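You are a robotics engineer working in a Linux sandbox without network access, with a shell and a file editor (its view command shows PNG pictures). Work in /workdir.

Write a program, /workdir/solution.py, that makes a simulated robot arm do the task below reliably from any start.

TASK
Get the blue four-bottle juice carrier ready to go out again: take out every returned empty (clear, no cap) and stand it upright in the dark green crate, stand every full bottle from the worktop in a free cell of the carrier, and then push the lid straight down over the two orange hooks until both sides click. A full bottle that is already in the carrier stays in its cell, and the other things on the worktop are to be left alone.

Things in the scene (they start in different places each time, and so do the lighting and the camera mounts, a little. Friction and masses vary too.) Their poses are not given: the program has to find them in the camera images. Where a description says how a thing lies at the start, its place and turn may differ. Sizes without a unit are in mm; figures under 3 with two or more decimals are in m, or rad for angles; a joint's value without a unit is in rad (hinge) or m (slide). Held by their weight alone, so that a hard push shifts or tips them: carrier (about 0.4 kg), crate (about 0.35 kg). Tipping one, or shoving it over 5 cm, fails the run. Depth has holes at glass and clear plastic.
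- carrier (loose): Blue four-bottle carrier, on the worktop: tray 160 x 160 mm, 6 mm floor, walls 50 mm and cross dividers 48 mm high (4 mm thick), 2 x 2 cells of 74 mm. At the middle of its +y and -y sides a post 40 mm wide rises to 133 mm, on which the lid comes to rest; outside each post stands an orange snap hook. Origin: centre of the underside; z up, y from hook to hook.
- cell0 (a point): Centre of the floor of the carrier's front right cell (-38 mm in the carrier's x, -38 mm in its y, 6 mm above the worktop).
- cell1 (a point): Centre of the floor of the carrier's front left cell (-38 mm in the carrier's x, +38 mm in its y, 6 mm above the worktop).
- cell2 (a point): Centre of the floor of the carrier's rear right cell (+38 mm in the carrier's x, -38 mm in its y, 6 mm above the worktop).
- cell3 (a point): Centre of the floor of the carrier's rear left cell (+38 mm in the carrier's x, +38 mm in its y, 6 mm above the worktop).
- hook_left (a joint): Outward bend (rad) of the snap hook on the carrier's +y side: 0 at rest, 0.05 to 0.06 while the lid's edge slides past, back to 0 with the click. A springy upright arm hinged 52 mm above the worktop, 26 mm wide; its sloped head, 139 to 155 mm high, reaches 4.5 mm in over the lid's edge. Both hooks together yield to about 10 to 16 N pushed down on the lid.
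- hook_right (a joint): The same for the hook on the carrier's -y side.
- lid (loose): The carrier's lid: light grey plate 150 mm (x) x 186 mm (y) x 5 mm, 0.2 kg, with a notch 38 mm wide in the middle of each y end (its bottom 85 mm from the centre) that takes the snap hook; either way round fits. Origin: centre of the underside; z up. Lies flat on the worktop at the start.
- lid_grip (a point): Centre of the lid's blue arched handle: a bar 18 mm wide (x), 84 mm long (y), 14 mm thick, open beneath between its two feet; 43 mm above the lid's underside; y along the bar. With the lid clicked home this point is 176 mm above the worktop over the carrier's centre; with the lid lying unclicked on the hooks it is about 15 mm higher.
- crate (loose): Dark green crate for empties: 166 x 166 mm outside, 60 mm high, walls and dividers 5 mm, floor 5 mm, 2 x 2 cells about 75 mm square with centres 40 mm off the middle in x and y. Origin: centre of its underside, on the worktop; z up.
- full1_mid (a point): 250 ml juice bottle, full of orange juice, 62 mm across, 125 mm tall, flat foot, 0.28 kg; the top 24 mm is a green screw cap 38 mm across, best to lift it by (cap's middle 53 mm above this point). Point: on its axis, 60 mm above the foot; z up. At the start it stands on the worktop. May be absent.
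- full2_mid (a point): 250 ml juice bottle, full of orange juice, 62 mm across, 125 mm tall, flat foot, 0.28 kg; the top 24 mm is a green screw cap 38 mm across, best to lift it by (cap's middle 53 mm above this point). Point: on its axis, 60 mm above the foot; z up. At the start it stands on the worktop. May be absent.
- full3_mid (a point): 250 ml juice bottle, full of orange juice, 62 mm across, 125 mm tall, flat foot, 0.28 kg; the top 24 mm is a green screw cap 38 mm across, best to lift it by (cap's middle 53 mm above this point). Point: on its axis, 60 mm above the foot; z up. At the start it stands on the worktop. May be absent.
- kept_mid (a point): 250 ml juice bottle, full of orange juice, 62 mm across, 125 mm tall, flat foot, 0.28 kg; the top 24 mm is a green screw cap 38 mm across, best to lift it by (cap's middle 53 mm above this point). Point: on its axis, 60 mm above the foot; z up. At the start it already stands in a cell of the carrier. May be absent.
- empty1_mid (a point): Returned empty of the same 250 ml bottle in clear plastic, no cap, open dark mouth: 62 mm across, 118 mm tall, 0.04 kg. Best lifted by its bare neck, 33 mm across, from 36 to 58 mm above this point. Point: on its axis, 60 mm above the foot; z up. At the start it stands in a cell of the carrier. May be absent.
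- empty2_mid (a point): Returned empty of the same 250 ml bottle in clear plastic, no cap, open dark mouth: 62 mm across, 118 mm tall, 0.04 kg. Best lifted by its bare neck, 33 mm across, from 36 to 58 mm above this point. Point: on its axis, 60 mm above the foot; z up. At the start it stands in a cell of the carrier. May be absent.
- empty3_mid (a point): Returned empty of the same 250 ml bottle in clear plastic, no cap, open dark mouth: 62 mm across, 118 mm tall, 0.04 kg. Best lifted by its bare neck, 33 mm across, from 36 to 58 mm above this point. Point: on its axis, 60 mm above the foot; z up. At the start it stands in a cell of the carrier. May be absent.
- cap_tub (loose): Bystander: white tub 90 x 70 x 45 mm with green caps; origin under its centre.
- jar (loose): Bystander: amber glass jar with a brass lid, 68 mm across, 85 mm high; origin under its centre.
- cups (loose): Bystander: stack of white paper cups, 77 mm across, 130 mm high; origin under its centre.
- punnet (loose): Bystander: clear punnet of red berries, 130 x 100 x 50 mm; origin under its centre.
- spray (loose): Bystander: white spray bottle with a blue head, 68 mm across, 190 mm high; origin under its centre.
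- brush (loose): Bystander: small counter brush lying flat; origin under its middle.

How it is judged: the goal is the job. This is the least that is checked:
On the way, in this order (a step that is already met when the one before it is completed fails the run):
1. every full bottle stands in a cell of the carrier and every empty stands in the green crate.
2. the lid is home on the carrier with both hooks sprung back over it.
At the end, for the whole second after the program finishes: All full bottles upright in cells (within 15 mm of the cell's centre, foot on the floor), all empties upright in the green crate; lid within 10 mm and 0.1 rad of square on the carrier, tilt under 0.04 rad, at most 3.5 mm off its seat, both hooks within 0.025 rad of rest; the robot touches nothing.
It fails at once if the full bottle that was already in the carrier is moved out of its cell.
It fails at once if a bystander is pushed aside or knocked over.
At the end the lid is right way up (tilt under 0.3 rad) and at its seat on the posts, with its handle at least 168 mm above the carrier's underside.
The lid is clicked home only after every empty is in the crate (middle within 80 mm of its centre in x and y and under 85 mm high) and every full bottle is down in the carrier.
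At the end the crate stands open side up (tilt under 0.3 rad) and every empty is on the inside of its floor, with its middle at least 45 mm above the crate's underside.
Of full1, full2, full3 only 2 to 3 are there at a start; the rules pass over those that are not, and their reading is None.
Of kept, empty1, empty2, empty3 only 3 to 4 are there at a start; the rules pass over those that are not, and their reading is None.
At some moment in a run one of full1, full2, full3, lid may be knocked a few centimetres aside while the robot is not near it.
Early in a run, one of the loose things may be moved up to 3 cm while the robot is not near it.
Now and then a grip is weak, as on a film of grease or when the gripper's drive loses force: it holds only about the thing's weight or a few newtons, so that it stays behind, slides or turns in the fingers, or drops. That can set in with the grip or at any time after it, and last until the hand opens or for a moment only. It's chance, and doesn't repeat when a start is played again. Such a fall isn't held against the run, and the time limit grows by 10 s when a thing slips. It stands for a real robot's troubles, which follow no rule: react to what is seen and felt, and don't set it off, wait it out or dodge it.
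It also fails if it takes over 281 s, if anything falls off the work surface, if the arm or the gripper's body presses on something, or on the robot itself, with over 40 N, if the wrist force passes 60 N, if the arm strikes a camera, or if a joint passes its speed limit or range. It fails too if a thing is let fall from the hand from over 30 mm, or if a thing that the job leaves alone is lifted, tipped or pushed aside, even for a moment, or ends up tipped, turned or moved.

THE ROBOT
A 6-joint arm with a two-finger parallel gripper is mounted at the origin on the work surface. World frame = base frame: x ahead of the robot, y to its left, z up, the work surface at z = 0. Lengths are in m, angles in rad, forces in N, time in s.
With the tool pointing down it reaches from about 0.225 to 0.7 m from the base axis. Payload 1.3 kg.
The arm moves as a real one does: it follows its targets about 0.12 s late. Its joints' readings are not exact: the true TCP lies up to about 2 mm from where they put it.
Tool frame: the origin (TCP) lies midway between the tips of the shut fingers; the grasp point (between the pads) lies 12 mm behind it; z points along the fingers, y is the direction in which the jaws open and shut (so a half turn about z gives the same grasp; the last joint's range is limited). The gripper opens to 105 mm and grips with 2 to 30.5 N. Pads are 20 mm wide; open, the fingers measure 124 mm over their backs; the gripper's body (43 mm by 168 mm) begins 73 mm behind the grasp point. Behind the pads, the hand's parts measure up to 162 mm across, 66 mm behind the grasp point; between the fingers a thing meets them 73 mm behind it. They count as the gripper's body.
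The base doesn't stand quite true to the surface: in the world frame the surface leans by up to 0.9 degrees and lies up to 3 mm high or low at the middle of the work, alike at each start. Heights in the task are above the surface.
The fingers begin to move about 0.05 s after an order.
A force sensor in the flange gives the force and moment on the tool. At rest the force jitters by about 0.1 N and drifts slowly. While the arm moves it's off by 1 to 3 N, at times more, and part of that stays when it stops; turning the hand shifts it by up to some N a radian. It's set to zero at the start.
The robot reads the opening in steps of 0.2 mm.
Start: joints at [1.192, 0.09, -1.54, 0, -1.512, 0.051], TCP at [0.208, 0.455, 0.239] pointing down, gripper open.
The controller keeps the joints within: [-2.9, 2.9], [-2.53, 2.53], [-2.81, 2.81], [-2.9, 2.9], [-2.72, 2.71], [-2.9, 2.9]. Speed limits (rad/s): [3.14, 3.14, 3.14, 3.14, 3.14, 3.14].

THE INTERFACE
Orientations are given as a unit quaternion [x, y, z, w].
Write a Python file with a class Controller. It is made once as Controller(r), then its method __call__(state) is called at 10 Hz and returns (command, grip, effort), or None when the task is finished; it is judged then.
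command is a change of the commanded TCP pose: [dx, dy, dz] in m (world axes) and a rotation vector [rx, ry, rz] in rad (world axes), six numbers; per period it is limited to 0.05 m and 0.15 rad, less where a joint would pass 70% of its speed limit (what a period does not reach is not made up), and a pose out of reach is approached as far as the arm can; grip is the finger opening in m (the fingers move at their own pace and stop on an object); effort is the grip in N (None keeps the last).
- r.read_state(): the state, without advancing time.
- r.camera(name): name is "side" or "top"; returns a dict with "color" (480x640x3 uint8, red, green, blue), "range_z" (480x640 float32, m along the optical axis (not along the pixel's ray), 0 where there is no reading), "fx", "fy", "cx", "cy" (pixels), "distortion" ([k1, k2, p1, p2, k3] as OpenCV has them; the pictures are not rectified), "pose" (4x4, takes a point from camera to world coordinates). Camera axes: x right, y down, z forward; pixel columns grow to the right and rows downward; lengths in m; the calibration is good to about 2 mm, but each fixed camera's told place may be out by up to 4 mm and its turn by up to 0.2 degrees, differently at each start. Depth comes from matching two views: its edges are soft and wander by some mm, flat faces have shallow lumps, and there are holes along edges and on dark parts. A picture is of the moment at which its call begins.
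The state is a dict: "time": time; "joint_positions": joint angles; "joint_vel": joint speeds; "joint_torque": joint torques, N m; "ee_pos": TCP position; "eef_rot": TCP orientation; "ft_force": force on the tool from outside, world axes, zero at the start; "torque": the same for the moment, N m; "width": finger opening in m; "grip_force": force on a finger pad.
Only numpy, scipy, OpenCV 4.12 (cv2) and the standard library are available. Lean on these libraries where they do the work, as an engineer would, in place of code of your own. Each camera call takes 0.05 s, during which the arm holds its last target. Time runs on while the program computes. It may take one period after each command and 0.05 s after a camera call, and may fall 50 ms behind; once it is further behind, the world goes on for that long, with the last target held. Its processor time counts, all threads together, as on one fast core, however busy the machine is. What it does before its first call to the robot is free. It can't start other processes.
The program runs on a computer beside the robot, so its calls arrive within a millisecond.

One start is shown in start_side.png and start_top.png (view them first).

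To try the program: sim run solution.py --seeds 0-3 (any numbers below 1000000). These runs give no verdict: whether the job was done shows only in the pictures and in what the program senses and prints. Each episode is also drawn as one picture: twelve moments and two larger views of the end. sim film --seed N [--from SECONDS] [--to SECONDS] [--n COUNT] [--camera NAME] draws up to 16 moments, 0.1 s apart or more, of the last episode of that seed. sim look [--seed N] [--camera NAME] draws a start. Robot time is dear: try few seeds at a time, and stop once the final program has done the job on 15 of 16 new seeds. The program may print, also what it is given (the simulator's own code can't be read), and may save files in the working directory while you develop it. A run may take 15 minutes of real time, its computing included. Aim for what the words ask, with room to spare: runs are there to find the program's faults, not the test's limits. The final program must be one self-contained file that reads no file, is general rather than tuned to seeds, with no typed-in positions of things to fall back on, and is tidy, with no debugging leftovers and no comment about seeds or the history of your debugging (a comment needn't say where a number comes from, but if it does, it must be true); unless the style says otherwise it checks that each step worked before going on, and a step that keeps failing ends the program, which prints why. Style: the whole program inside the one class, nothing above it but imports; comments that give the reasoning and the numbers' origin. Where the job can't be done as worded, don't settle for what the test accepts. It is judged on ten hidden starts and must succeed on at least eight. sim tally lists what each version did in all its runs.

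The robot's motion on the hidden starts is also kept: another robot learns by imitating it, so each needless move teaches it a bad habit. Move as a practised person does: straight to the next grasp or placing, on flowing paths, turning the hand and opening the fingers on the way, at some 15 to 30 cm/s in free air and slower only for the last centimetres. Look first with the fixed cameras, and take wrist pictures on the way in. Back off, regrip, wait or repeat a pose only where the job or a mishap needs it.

View /workdir/start_side.png

View /workdir/start_top.png

```bash
cd /workdir; ls -la; sim --help; nproc; python3 -c "import numpy,scipy,cv2;print(numpy.__version__,scipy.__version__,cv2.__version__)"; python3 -c "import matplotlib"
```

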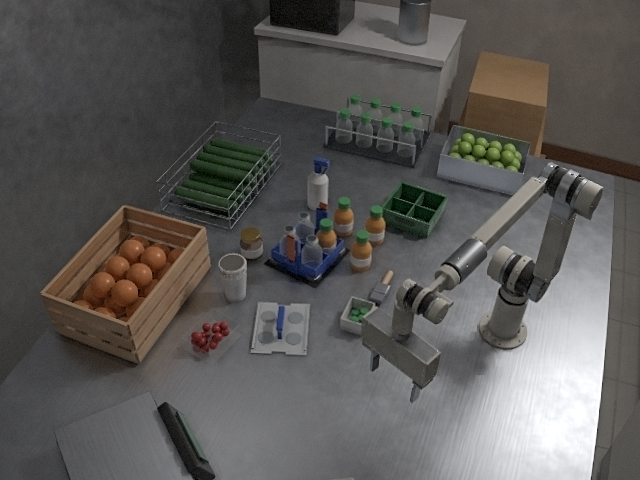

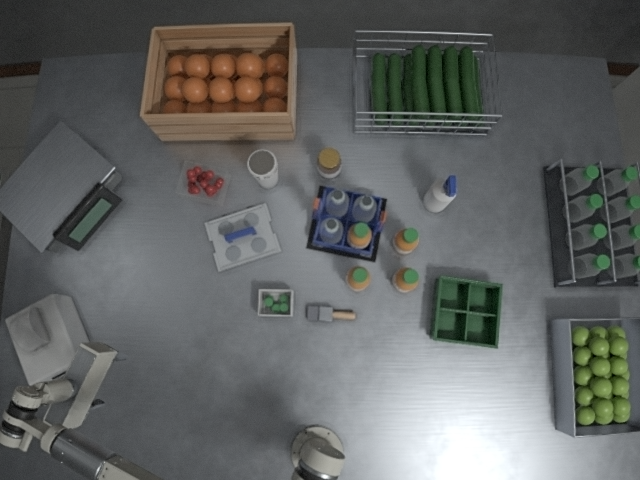

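```text
total 808
drwxr-xr-x  3 agent agent   4096 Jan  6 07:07 .
drwxr-xr-x 23 root  root    4096 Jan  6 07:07 ..
drwxr-xr-x  2 agent agent   4096 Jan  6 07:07 pics
-rw-r--r--  1 agent agent 418148 Jan  1  1970 start_side.png
-rw-r--r--  1 agent agent 390991 Jan  1  1970 start_top.png
usage: sim [-h] {run,look,film,tally} ...

positional arguments:
  {run,look,film,tally}

options:
  -h, --help            show this help message and exit
4
2.3.5 1.16.1 4.12.0
Traceback (most recent call last):
  File "<string>", line 1, in <module>
    import matplotlib
ModuleNotFoundError: No module named 'matplotlib'
```

```bash
cd /workdir; for c in run look film tally; do sim $c --help; done; ls pics; sim tally
mkdir -p data
cat > grab.py <<'E'
import numpy as np, pickle, time, os
class Controller:
    def __init__(s, r):
        s.r=r; s.n=0
    def __call__(s, st):
        d={'st':st}
        for k in range(3):
            for c in ('top','side'):
                d[c+str(k)]=s.r.camera(c)
        n=len(os.listdir('data'))
        pickle.dump(d,open('data/g%d_%d.pkl'%(n,int(abs(d['top0']['pose'][0,3])*1e6)),'wb'))
        print(st); print({k:v for k,v in d['top0'].items() if k not in('color','range_z')});print({k:v for k,v in d['side0'].items() if k not in('color','range_z')})
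        return None
E
time sim run grab.py --seeds 0-0; ls data pics
```

```text
usage: sim run [-h] [--seeds SEEDS] [--film] program

positional arguments:
  program

options:
  -h, --help     show this help message and exit
  --seeds SEEDS
  --film
usage: sim look [-h] [--seed SEED] [--camera CAMERA]

options:
  -h, --help       show this help message and exit
  --seed SEED
  --camera CAMERA
usage: sim film [-h] [--seed SEED] [--from START] [--to STOP] [--n N]
                [--camera CAMERA]

options:
  -h, --help       show this help message and exit
  --seed SEED
  --from START
  --to STOP
  --n N
  --camera CAMERA
usage: sim tally [-h] [program]

positional arguments:
  program

options:
  -h, --help  show this help message and exit
no runs yet
seed 0: ran (1.6 s)
  peaks (forces smoothed over 0.04 s; joint_speed as a share of its limit): {'wrist_N': 0.02, 'joint_speed': 0.0}
  printed:
    {'time': 0.0, 'joint_positions': array([ 1.19149346e+00,  9.09454369e-02, -1.54186628e+00,  1.19241954e-04,
           -1.51149442e+00,  5.04820984e-02]), 'joint_vel': array([ 1.73212400e-03, -8.41267736e-04, -3.18699601e-03, -1.44446317e-03,
           -1.51650603e-03,  7.15568264e-05]), 'joint_torque': array([ 2.69513217e-03, -9.32824358e+00,  8.22540608e+00, -3.36929731e-01,
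           -1.87367753e-02,  1.64345839e-03]), 'ee_pos': array([0.20805964, 0.45392251, 0.23720758]), 'eef_rot': array([ 8.41629162e-01,  5.40054173e-01, -1.13807115e-03,  7.41005263e-04]), 'ft_force': array([0., 0., 0.]), 'torque': array([-5.50390926e-05, -7.74417616e-04,  4.68453270e-04]), 'grip_force': 0.0, 'width': 0.10509399999999999}
    {'fx': 427.84949778896276, 'fy': 427.84949778896276, 'cx': 320.0286733210103, 'cy': 242.0912667158207, 'distortion': array([-0.10506481,  0.        ,  0.        ,  0.        ,  0.        ]), 'pose': array([[-0.00586442, -0.98210916,  0.18822119,  0.33855192],
           [-0.99994931,  0.00730003,  0.00693495, -0.02959964],
           [-0.0081849 , -0.18817098, -0.98210218,  1.18956868],
           [ 0.        ,  0.        ,  0.        ,  1.        ]])}
    {'fx': 646.5927019824284, 'fy': 646.5927019824284, 'cx': 319.0135293945577, 'cy': 254.2291535351451, 'distortion': array([-0.21291744,  0.        ,  0.        ,  0.        ,  0.        ]), 'pose': array([[-0.92951967, -0.25932103,  0.26219419,  0.06288254],
           [-0.36869912,  0.63932182, -0.67478039,  1.24331476],
           [ 0.00735828, -0.72389241, -0.68987364,  1.35700981],
           [ 0.        ,  0.        ,  0.        ,  1.        ]])}
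1 run
data:
g0_338551.pkl

pics:

real	0m5.593s
user	0m0.026s
sys	0m0.000s
```

```bash
cd /workdir; sed -i '/print(st)/d' grab.py; sed -i 's/^        return None/        print(n,int(abs(d["top0"]["pose"][0,3])*1e6)); return None/' grab.py; sim run grab.py --seeds 1-11 | grep -v peaks; ls data pics
```

```text
seed 1: ran (1.6 s)
  printed:
    3 323461
seed 2: ran (1.6 s)
  printed:
    1 333129
seed 3: ran (1.6 s)
  printed:
    2 346389
seed 4: ran (1.6 s)
  printed:
    4 324097
seed 5: ran (1.6 s)
  printed:
    6 332398
seed 6: ran (1.6 s)
  printed:
    7 360447
seed 7: ran (1.6 s)
  printed:
    8 320802
seed 8: ran (1.6 s)
  printed:
    5 354434
seed 9: ran (1.6 s)
  printed:
    10 331513
seed 10: ran (1.6 s)
  printed:
    11 359053
seed 11: ran (1.6 s)
  printed:
    9 330451
11 run
data:
g0_338551.pkl
g10_331513.pkl
g11_359053.pkl
g1_333129.pkl
g2_346389.pkl
g3_323461.pkl
g4_324097.pkl
g5_354434.pkl
g6_332398.pkl
g7_360447.pkl
g8_320802.pkl
g9_330451.pkl

pics:
```

```bash
cd /workdir/data; for p in 0:g0_ 1:g3_ 2:g1_ 3:g2_ 4:g4_ 5:g6_ 6:g7_ 7:g8_ 8:g5_ 9:g10_ 10:g11_ 11:g9_; do mv ${p#*:}* s${p%:*}.pkl; done; cd ..
cat > v1.py <<'E'
import pickle,numpy as np,cv2
T=[];S=[]
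for i in range(12):
    d=pickle.load(open(f'data/s{i}.pkl','rb'))
    T.append(cv2.resize(d['top0']['color'][100:420,130:560,::-1],None,fx=1.5,fy=1.5,interpolation=cv2.INTER_CUBIC))
    S.append(cv2.resize(d['side0']['color'][100:420,130:560,::-1],None,fx=1.5,fy=1.5,interpolation=cv2.INTER_CUBIC))
    print(d['top0']['pose'][:3,3],d['side0']['pose'][:3,3],d['top0']['fx'],d['top0']['distortion'][0])
for n,A in(('T',T),('S',S)):
  for k in range(2):
    cv2.imwrite(f'pics/{n}{k}.png',np.vstack([np.hstack(A[6*k+j*3:6*k+j*3+3]) for j in range(2)]))
E
python3 v1.py
```

View /workdir/pics/T0.png

View /workdir/pics/T1.png

View /workdir/pics/S0.png

```text
[ 0.33855192 -0.02959964  1.18956868] [0.06288254 1.24331476 1.35700981] 427.84949778896276 -0.10506481171431971
[ 0.32346187 -0.02000982  1.21227529] [0.06235726 1.25770845 1.3713318 ] 427.84949778896276 -0.10506481171431971
[ 0.33312992 -0.00212996  1.21555449] [0.05802304 1.26019255 1.39274981] 427.84949778896276 -0.10506481171431971
[ 0.34638915 -0.01906541  1.21675038] [0.04247405 1.26525351 1.35693051] 427.84949778896276 -0.10506481171431971
[ 0.32409714 -0.03286452  1.21641101] [0.07804637 1.23110956 1.38559225] 427.84949778896276 -0.10506481171431971
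[ 0.33239847 -0.00742782  1.20377211] [0.04647179 1.25455032 1.37559529] 427.84949778896276 -0.10506481171431971
[ 0.36044723 -0.03393372  1.20455542] [0.0638256  1.24188262 1.36868476] 427.84949778896276 -0.10506481171431971
[ 0.32080299 -0.02821371  1.19568366] [0.04488257 1.23774879 1.37612464] 427.84949778896276 -0.10506481171431971
[ 0.35443498 -0.00988159  1.20665419] [0.07793965 1.24569982 1.39427502] 427.84949778896276 -0.10506481171431971
[ 0.33151373 -0.02120619  1.21599002] [0.07630814 1.25896856 1.38053727] 427.84949778896276 -0.10506481171431971
[ 0.35905343 -0.02798087  1.22216231] [0.08001517 1.26006209 1.39489806] 427.84949778896276 -0.10506481171431971
[ 0.33045105 -0.02755672  1.22195344] [0.06881568 1.24101705 1.39737773] 427.84949778896276 -0.10506481171431971
```

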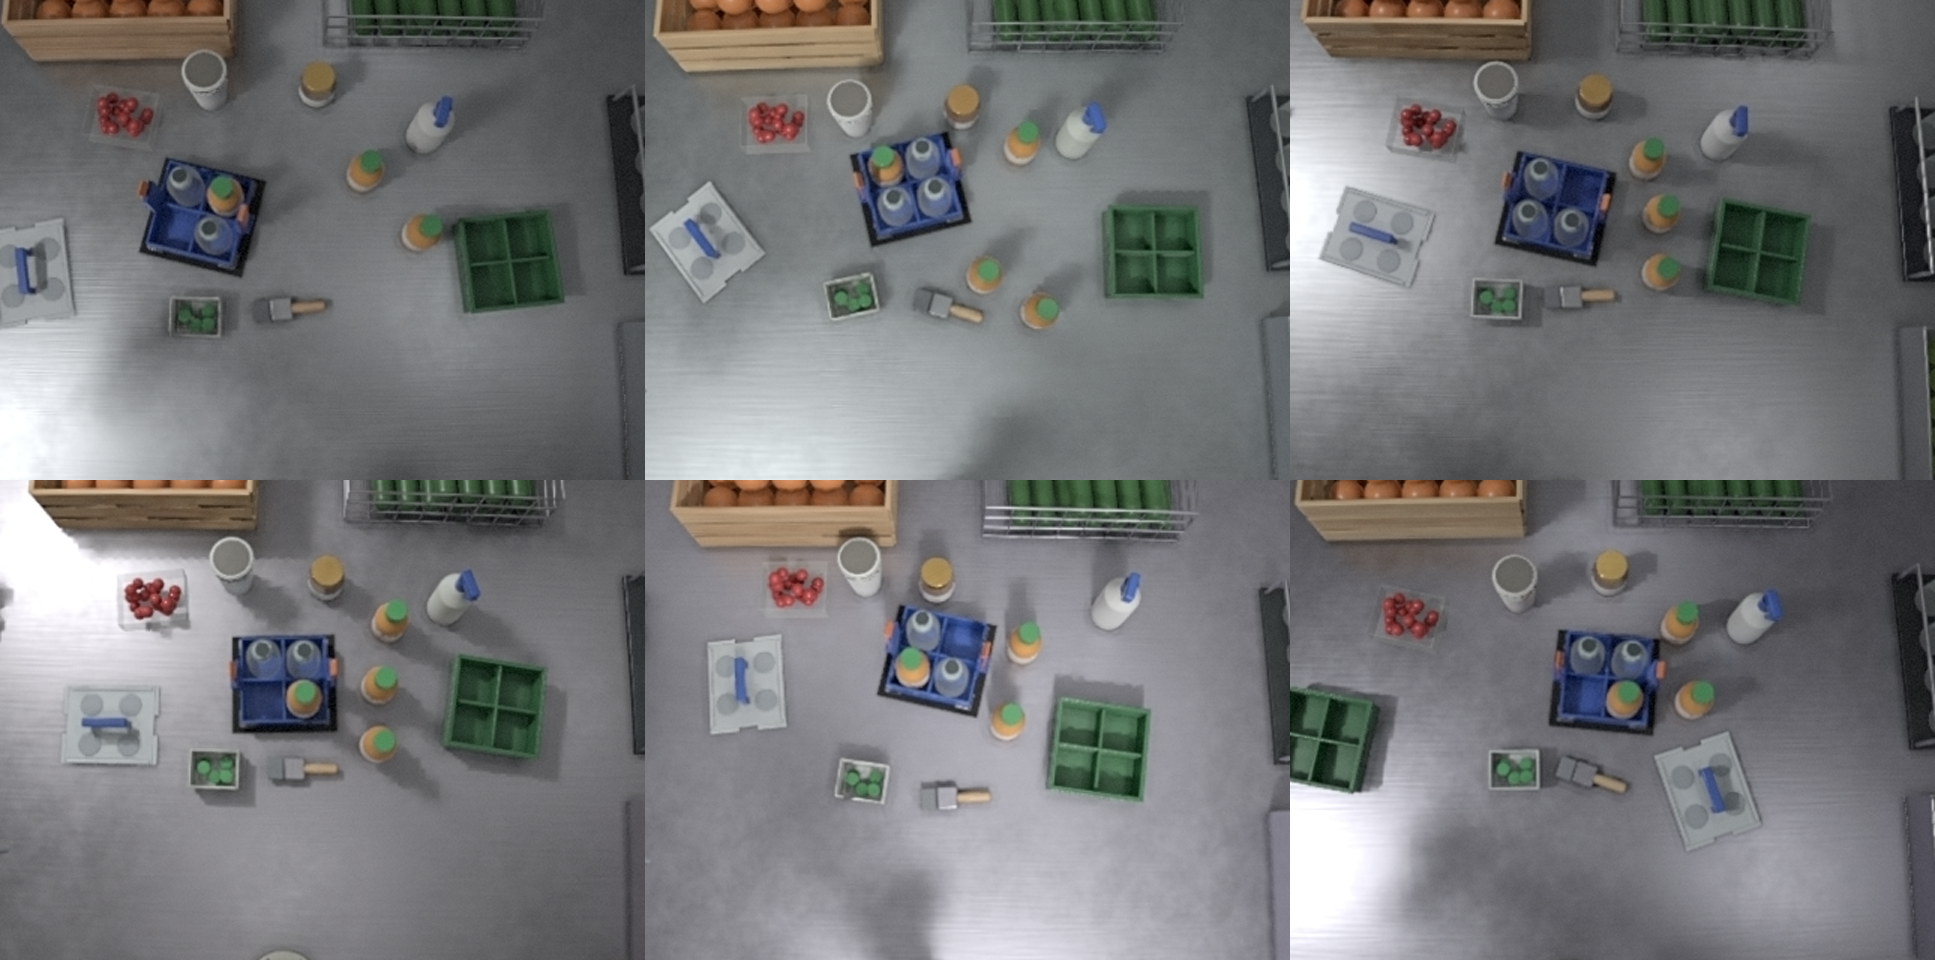

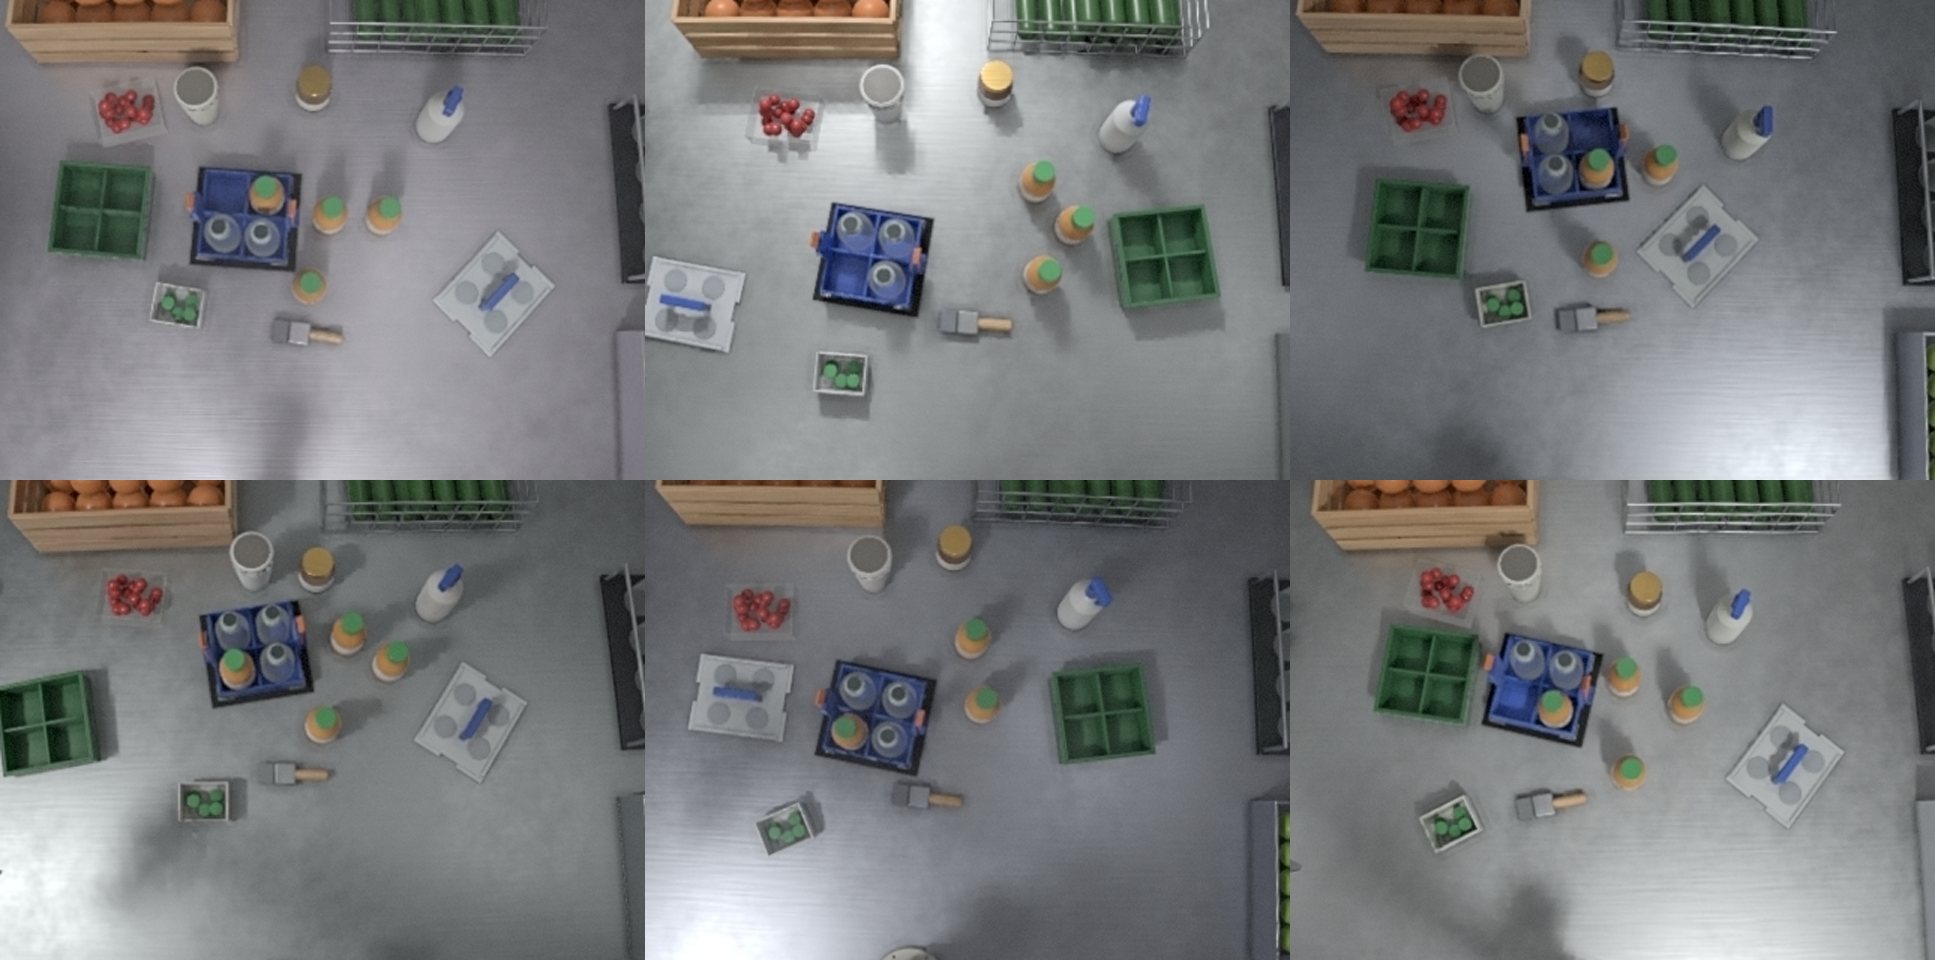

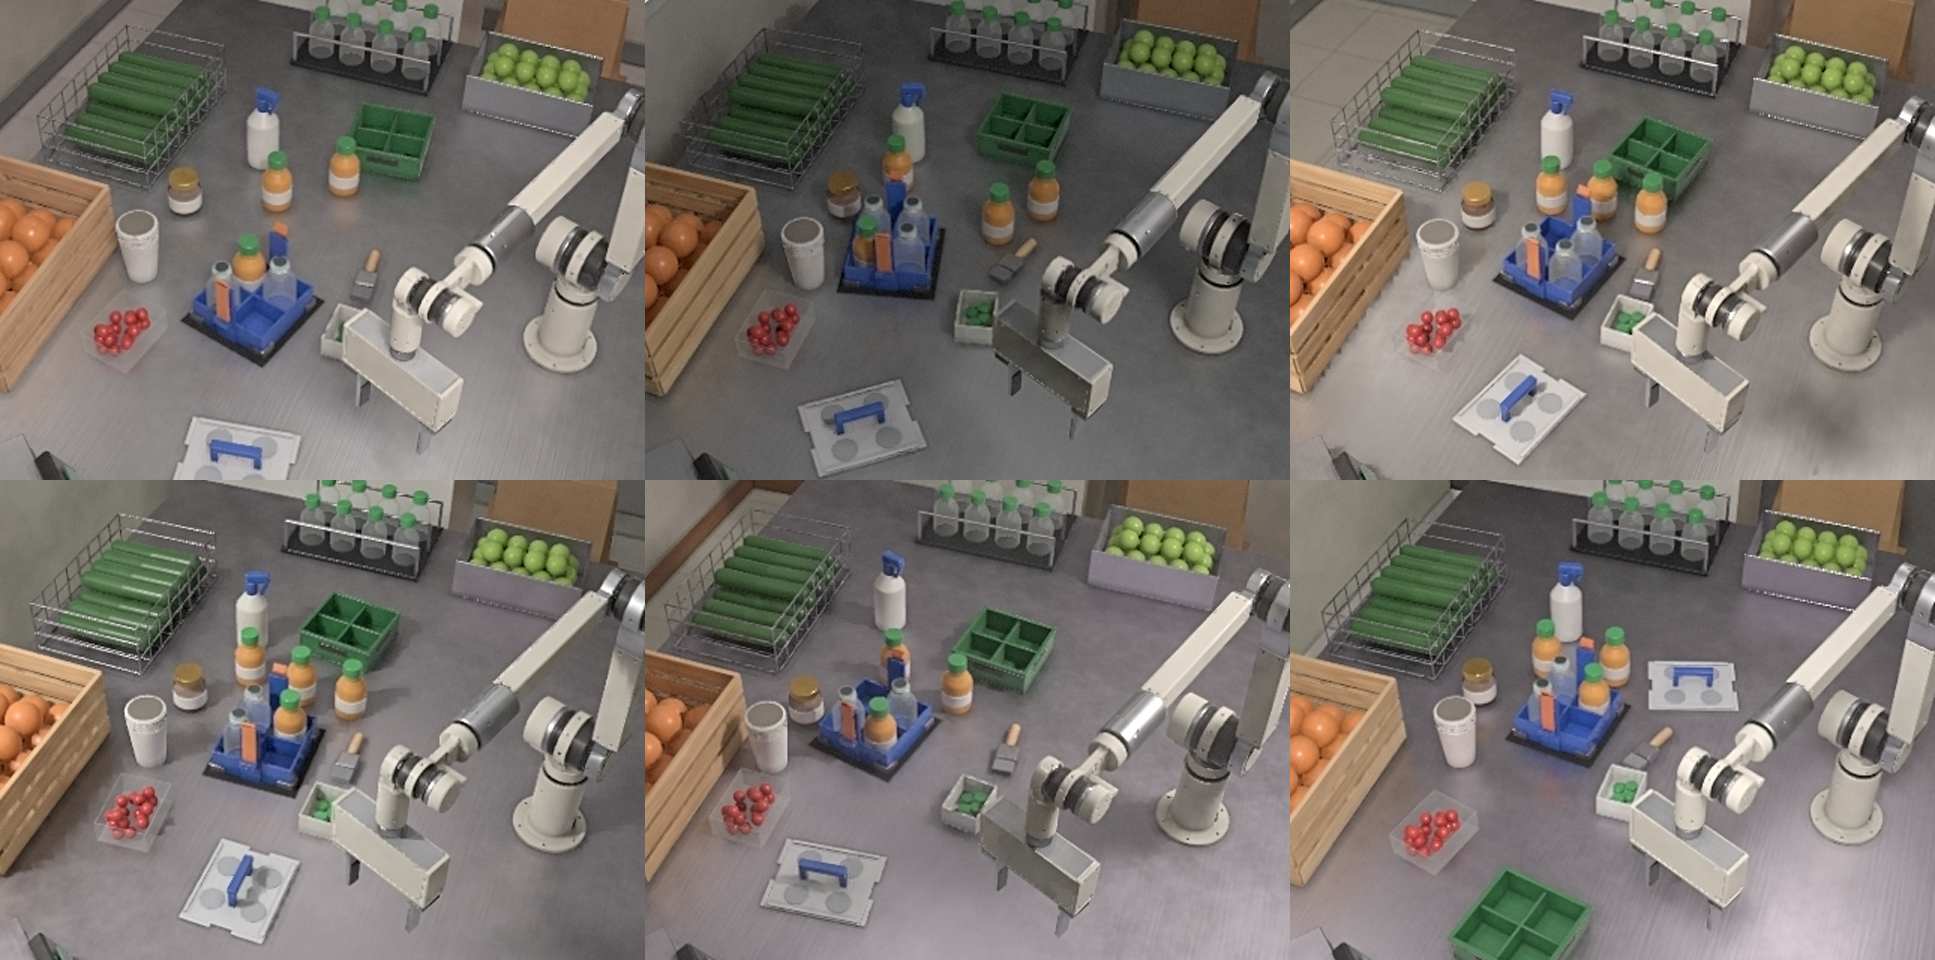

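```bash
cd /workdir; cat > lib.py <<'E'
import pickle,numpy as np,cv2
def load(i): return pickle.load(open(f'data/s{i}.pkl','rb'))
def cloud(c):
    K=np.array([[c['fx'],0,c['cx']],[0,c['fy'],c['cy']],[0,0,1]])
    u,v=np.meshgrid(np.arange(640.),np.arange(480.))
    n=cv2.undistortPointsIter(np.stack([u,v],-1).reshape(-1,1,2),K,c['distortion'],None,None,(3,20,1e-8)).reshape(480,640,2)
    z=c['range_z'][...,None]
    p=np.concatenate([n*z,z],-1)
    return p@c['pose'][:3,:3].T+c['pose'][:3,3], c['range_z']>0
E
cat > v2.py <<'E'
from lib import *
for i in (0,3):
  d=load(i);rows=[]
  for cam,box in(('top',(160,310,120,420)),('side',(200,350+0,200,500))):
    c=d[cam+'0'];P,ok=cloud(c)
    if cam=='side': box=(230,430,190,490)
    else: box=(170,330,110,410)
    a,b,e,f=box
    h=cv2.applyColorMap(np.clip((P[...,2]+.01)/.17*255,0,255).astype(np.uint8),cv2.COLORMAP_TURBO);h[~ok]=0
    rows.append(np.hstack([cv2.resize(x[a:b,e:f],None,fx=3.2,fy=3.2,interpolation=cv2.INTER_NEAREST) for x in(c['color'][...,::-1],h)]))
  cv2.imwrite(f'pics/z{i}.png',np.vstack(rows))
for i in range(12):
  d=load(i)
  for cam in('top','side'):
    P,ok=cloud(d[cam+'0']);m=ok&(abs(P[...,2])<.02)&(P[...,0]>.15)&(P[...,0]<.7)&(abs(P[...,1])<.5)
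    p=P[m];A=np.c_[p[:,0]-.45,p[:,1],np.ones(len(p))];w=np.ones(len(p),bool)
    for k in range(5):
        co=np.linalg.lstsq(A[w],p[w,2],rcond=None)[0];r=p[:,2]-A@co;w=abs(r)<2.5*r[w].std()
    P1,ok1=cloud(d[cam+'1']);mm=m&ok1
    print(i,cam,(co*1000).round(1),round(r[w].std()*1000,2),round(np.median(abs(P1[mm][:,2]-P[mm][:,2]))*1000,2),end=' | ')
  print()
E
python3 v2.py
```

View /workdir/pics/z0.png

```text
0 top [ 3.6 11.3 -0.3] 2.75 2.39 | 0 side [-1.9 11.6 -8.4] 4.5 3.77 | 
1 top [ 2.9 14.  -0.4] 2.81 2.46 | 1 side [3.5 8.7 1.4] 4.97 3.83 | 
2 top [ 7.3 10.2  3. ] 2.92 2.41 | 2 side [ 6.5 10.7 -0.6] 5.06 3.87 | 
3 top [ 3.6  7.9 -3.6] 3.0 2.52 | 3 side [6.2 5.7 4.4] 4.51 3.65 | 
4 top [4.  9.6 0.1] 2.94 2.44 | 4 side [ 4.9 12.   0.8] 5.15 3.75 | 
5 top [ 2.7 10.5 -5.1] 2.84 2.43 | 5 side [ 8.8 10.9  1.9] 5.22 3.78 | 
6 top [ 4.9  6.6 -0.2] 2.9 2.45 | 6 side [5.9 8.1 6.9] 4.74 3.78 | 
7 top [ 5.4  9.5 -2. ] 2.86 2.42 | 7 side [-0.9  9.9  2.5] 4.73 3.83 | 
8 top [ 4.6 10.4  1.9] 2.89 2.4 | 8 side [0.7 5.7 1.9] 4.99 3.93 | 
9 top [ 4.6  9.8 -0.1] 2.9 2.44 | 9 side [ -0.2   9.2 -11.6] 4.63 3.89 | 
10 top [ 3.3 12.8 -1.3] 2.94 2.49 | 10 side [ 1.9 12.7  0.7] 4.94 3.85 | 
11 top [ 2.5  8.9 -2.3] 2.97 2.48 | 11 side [ 6.4 10.1 -1.9] 5.37 3.89 |
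```

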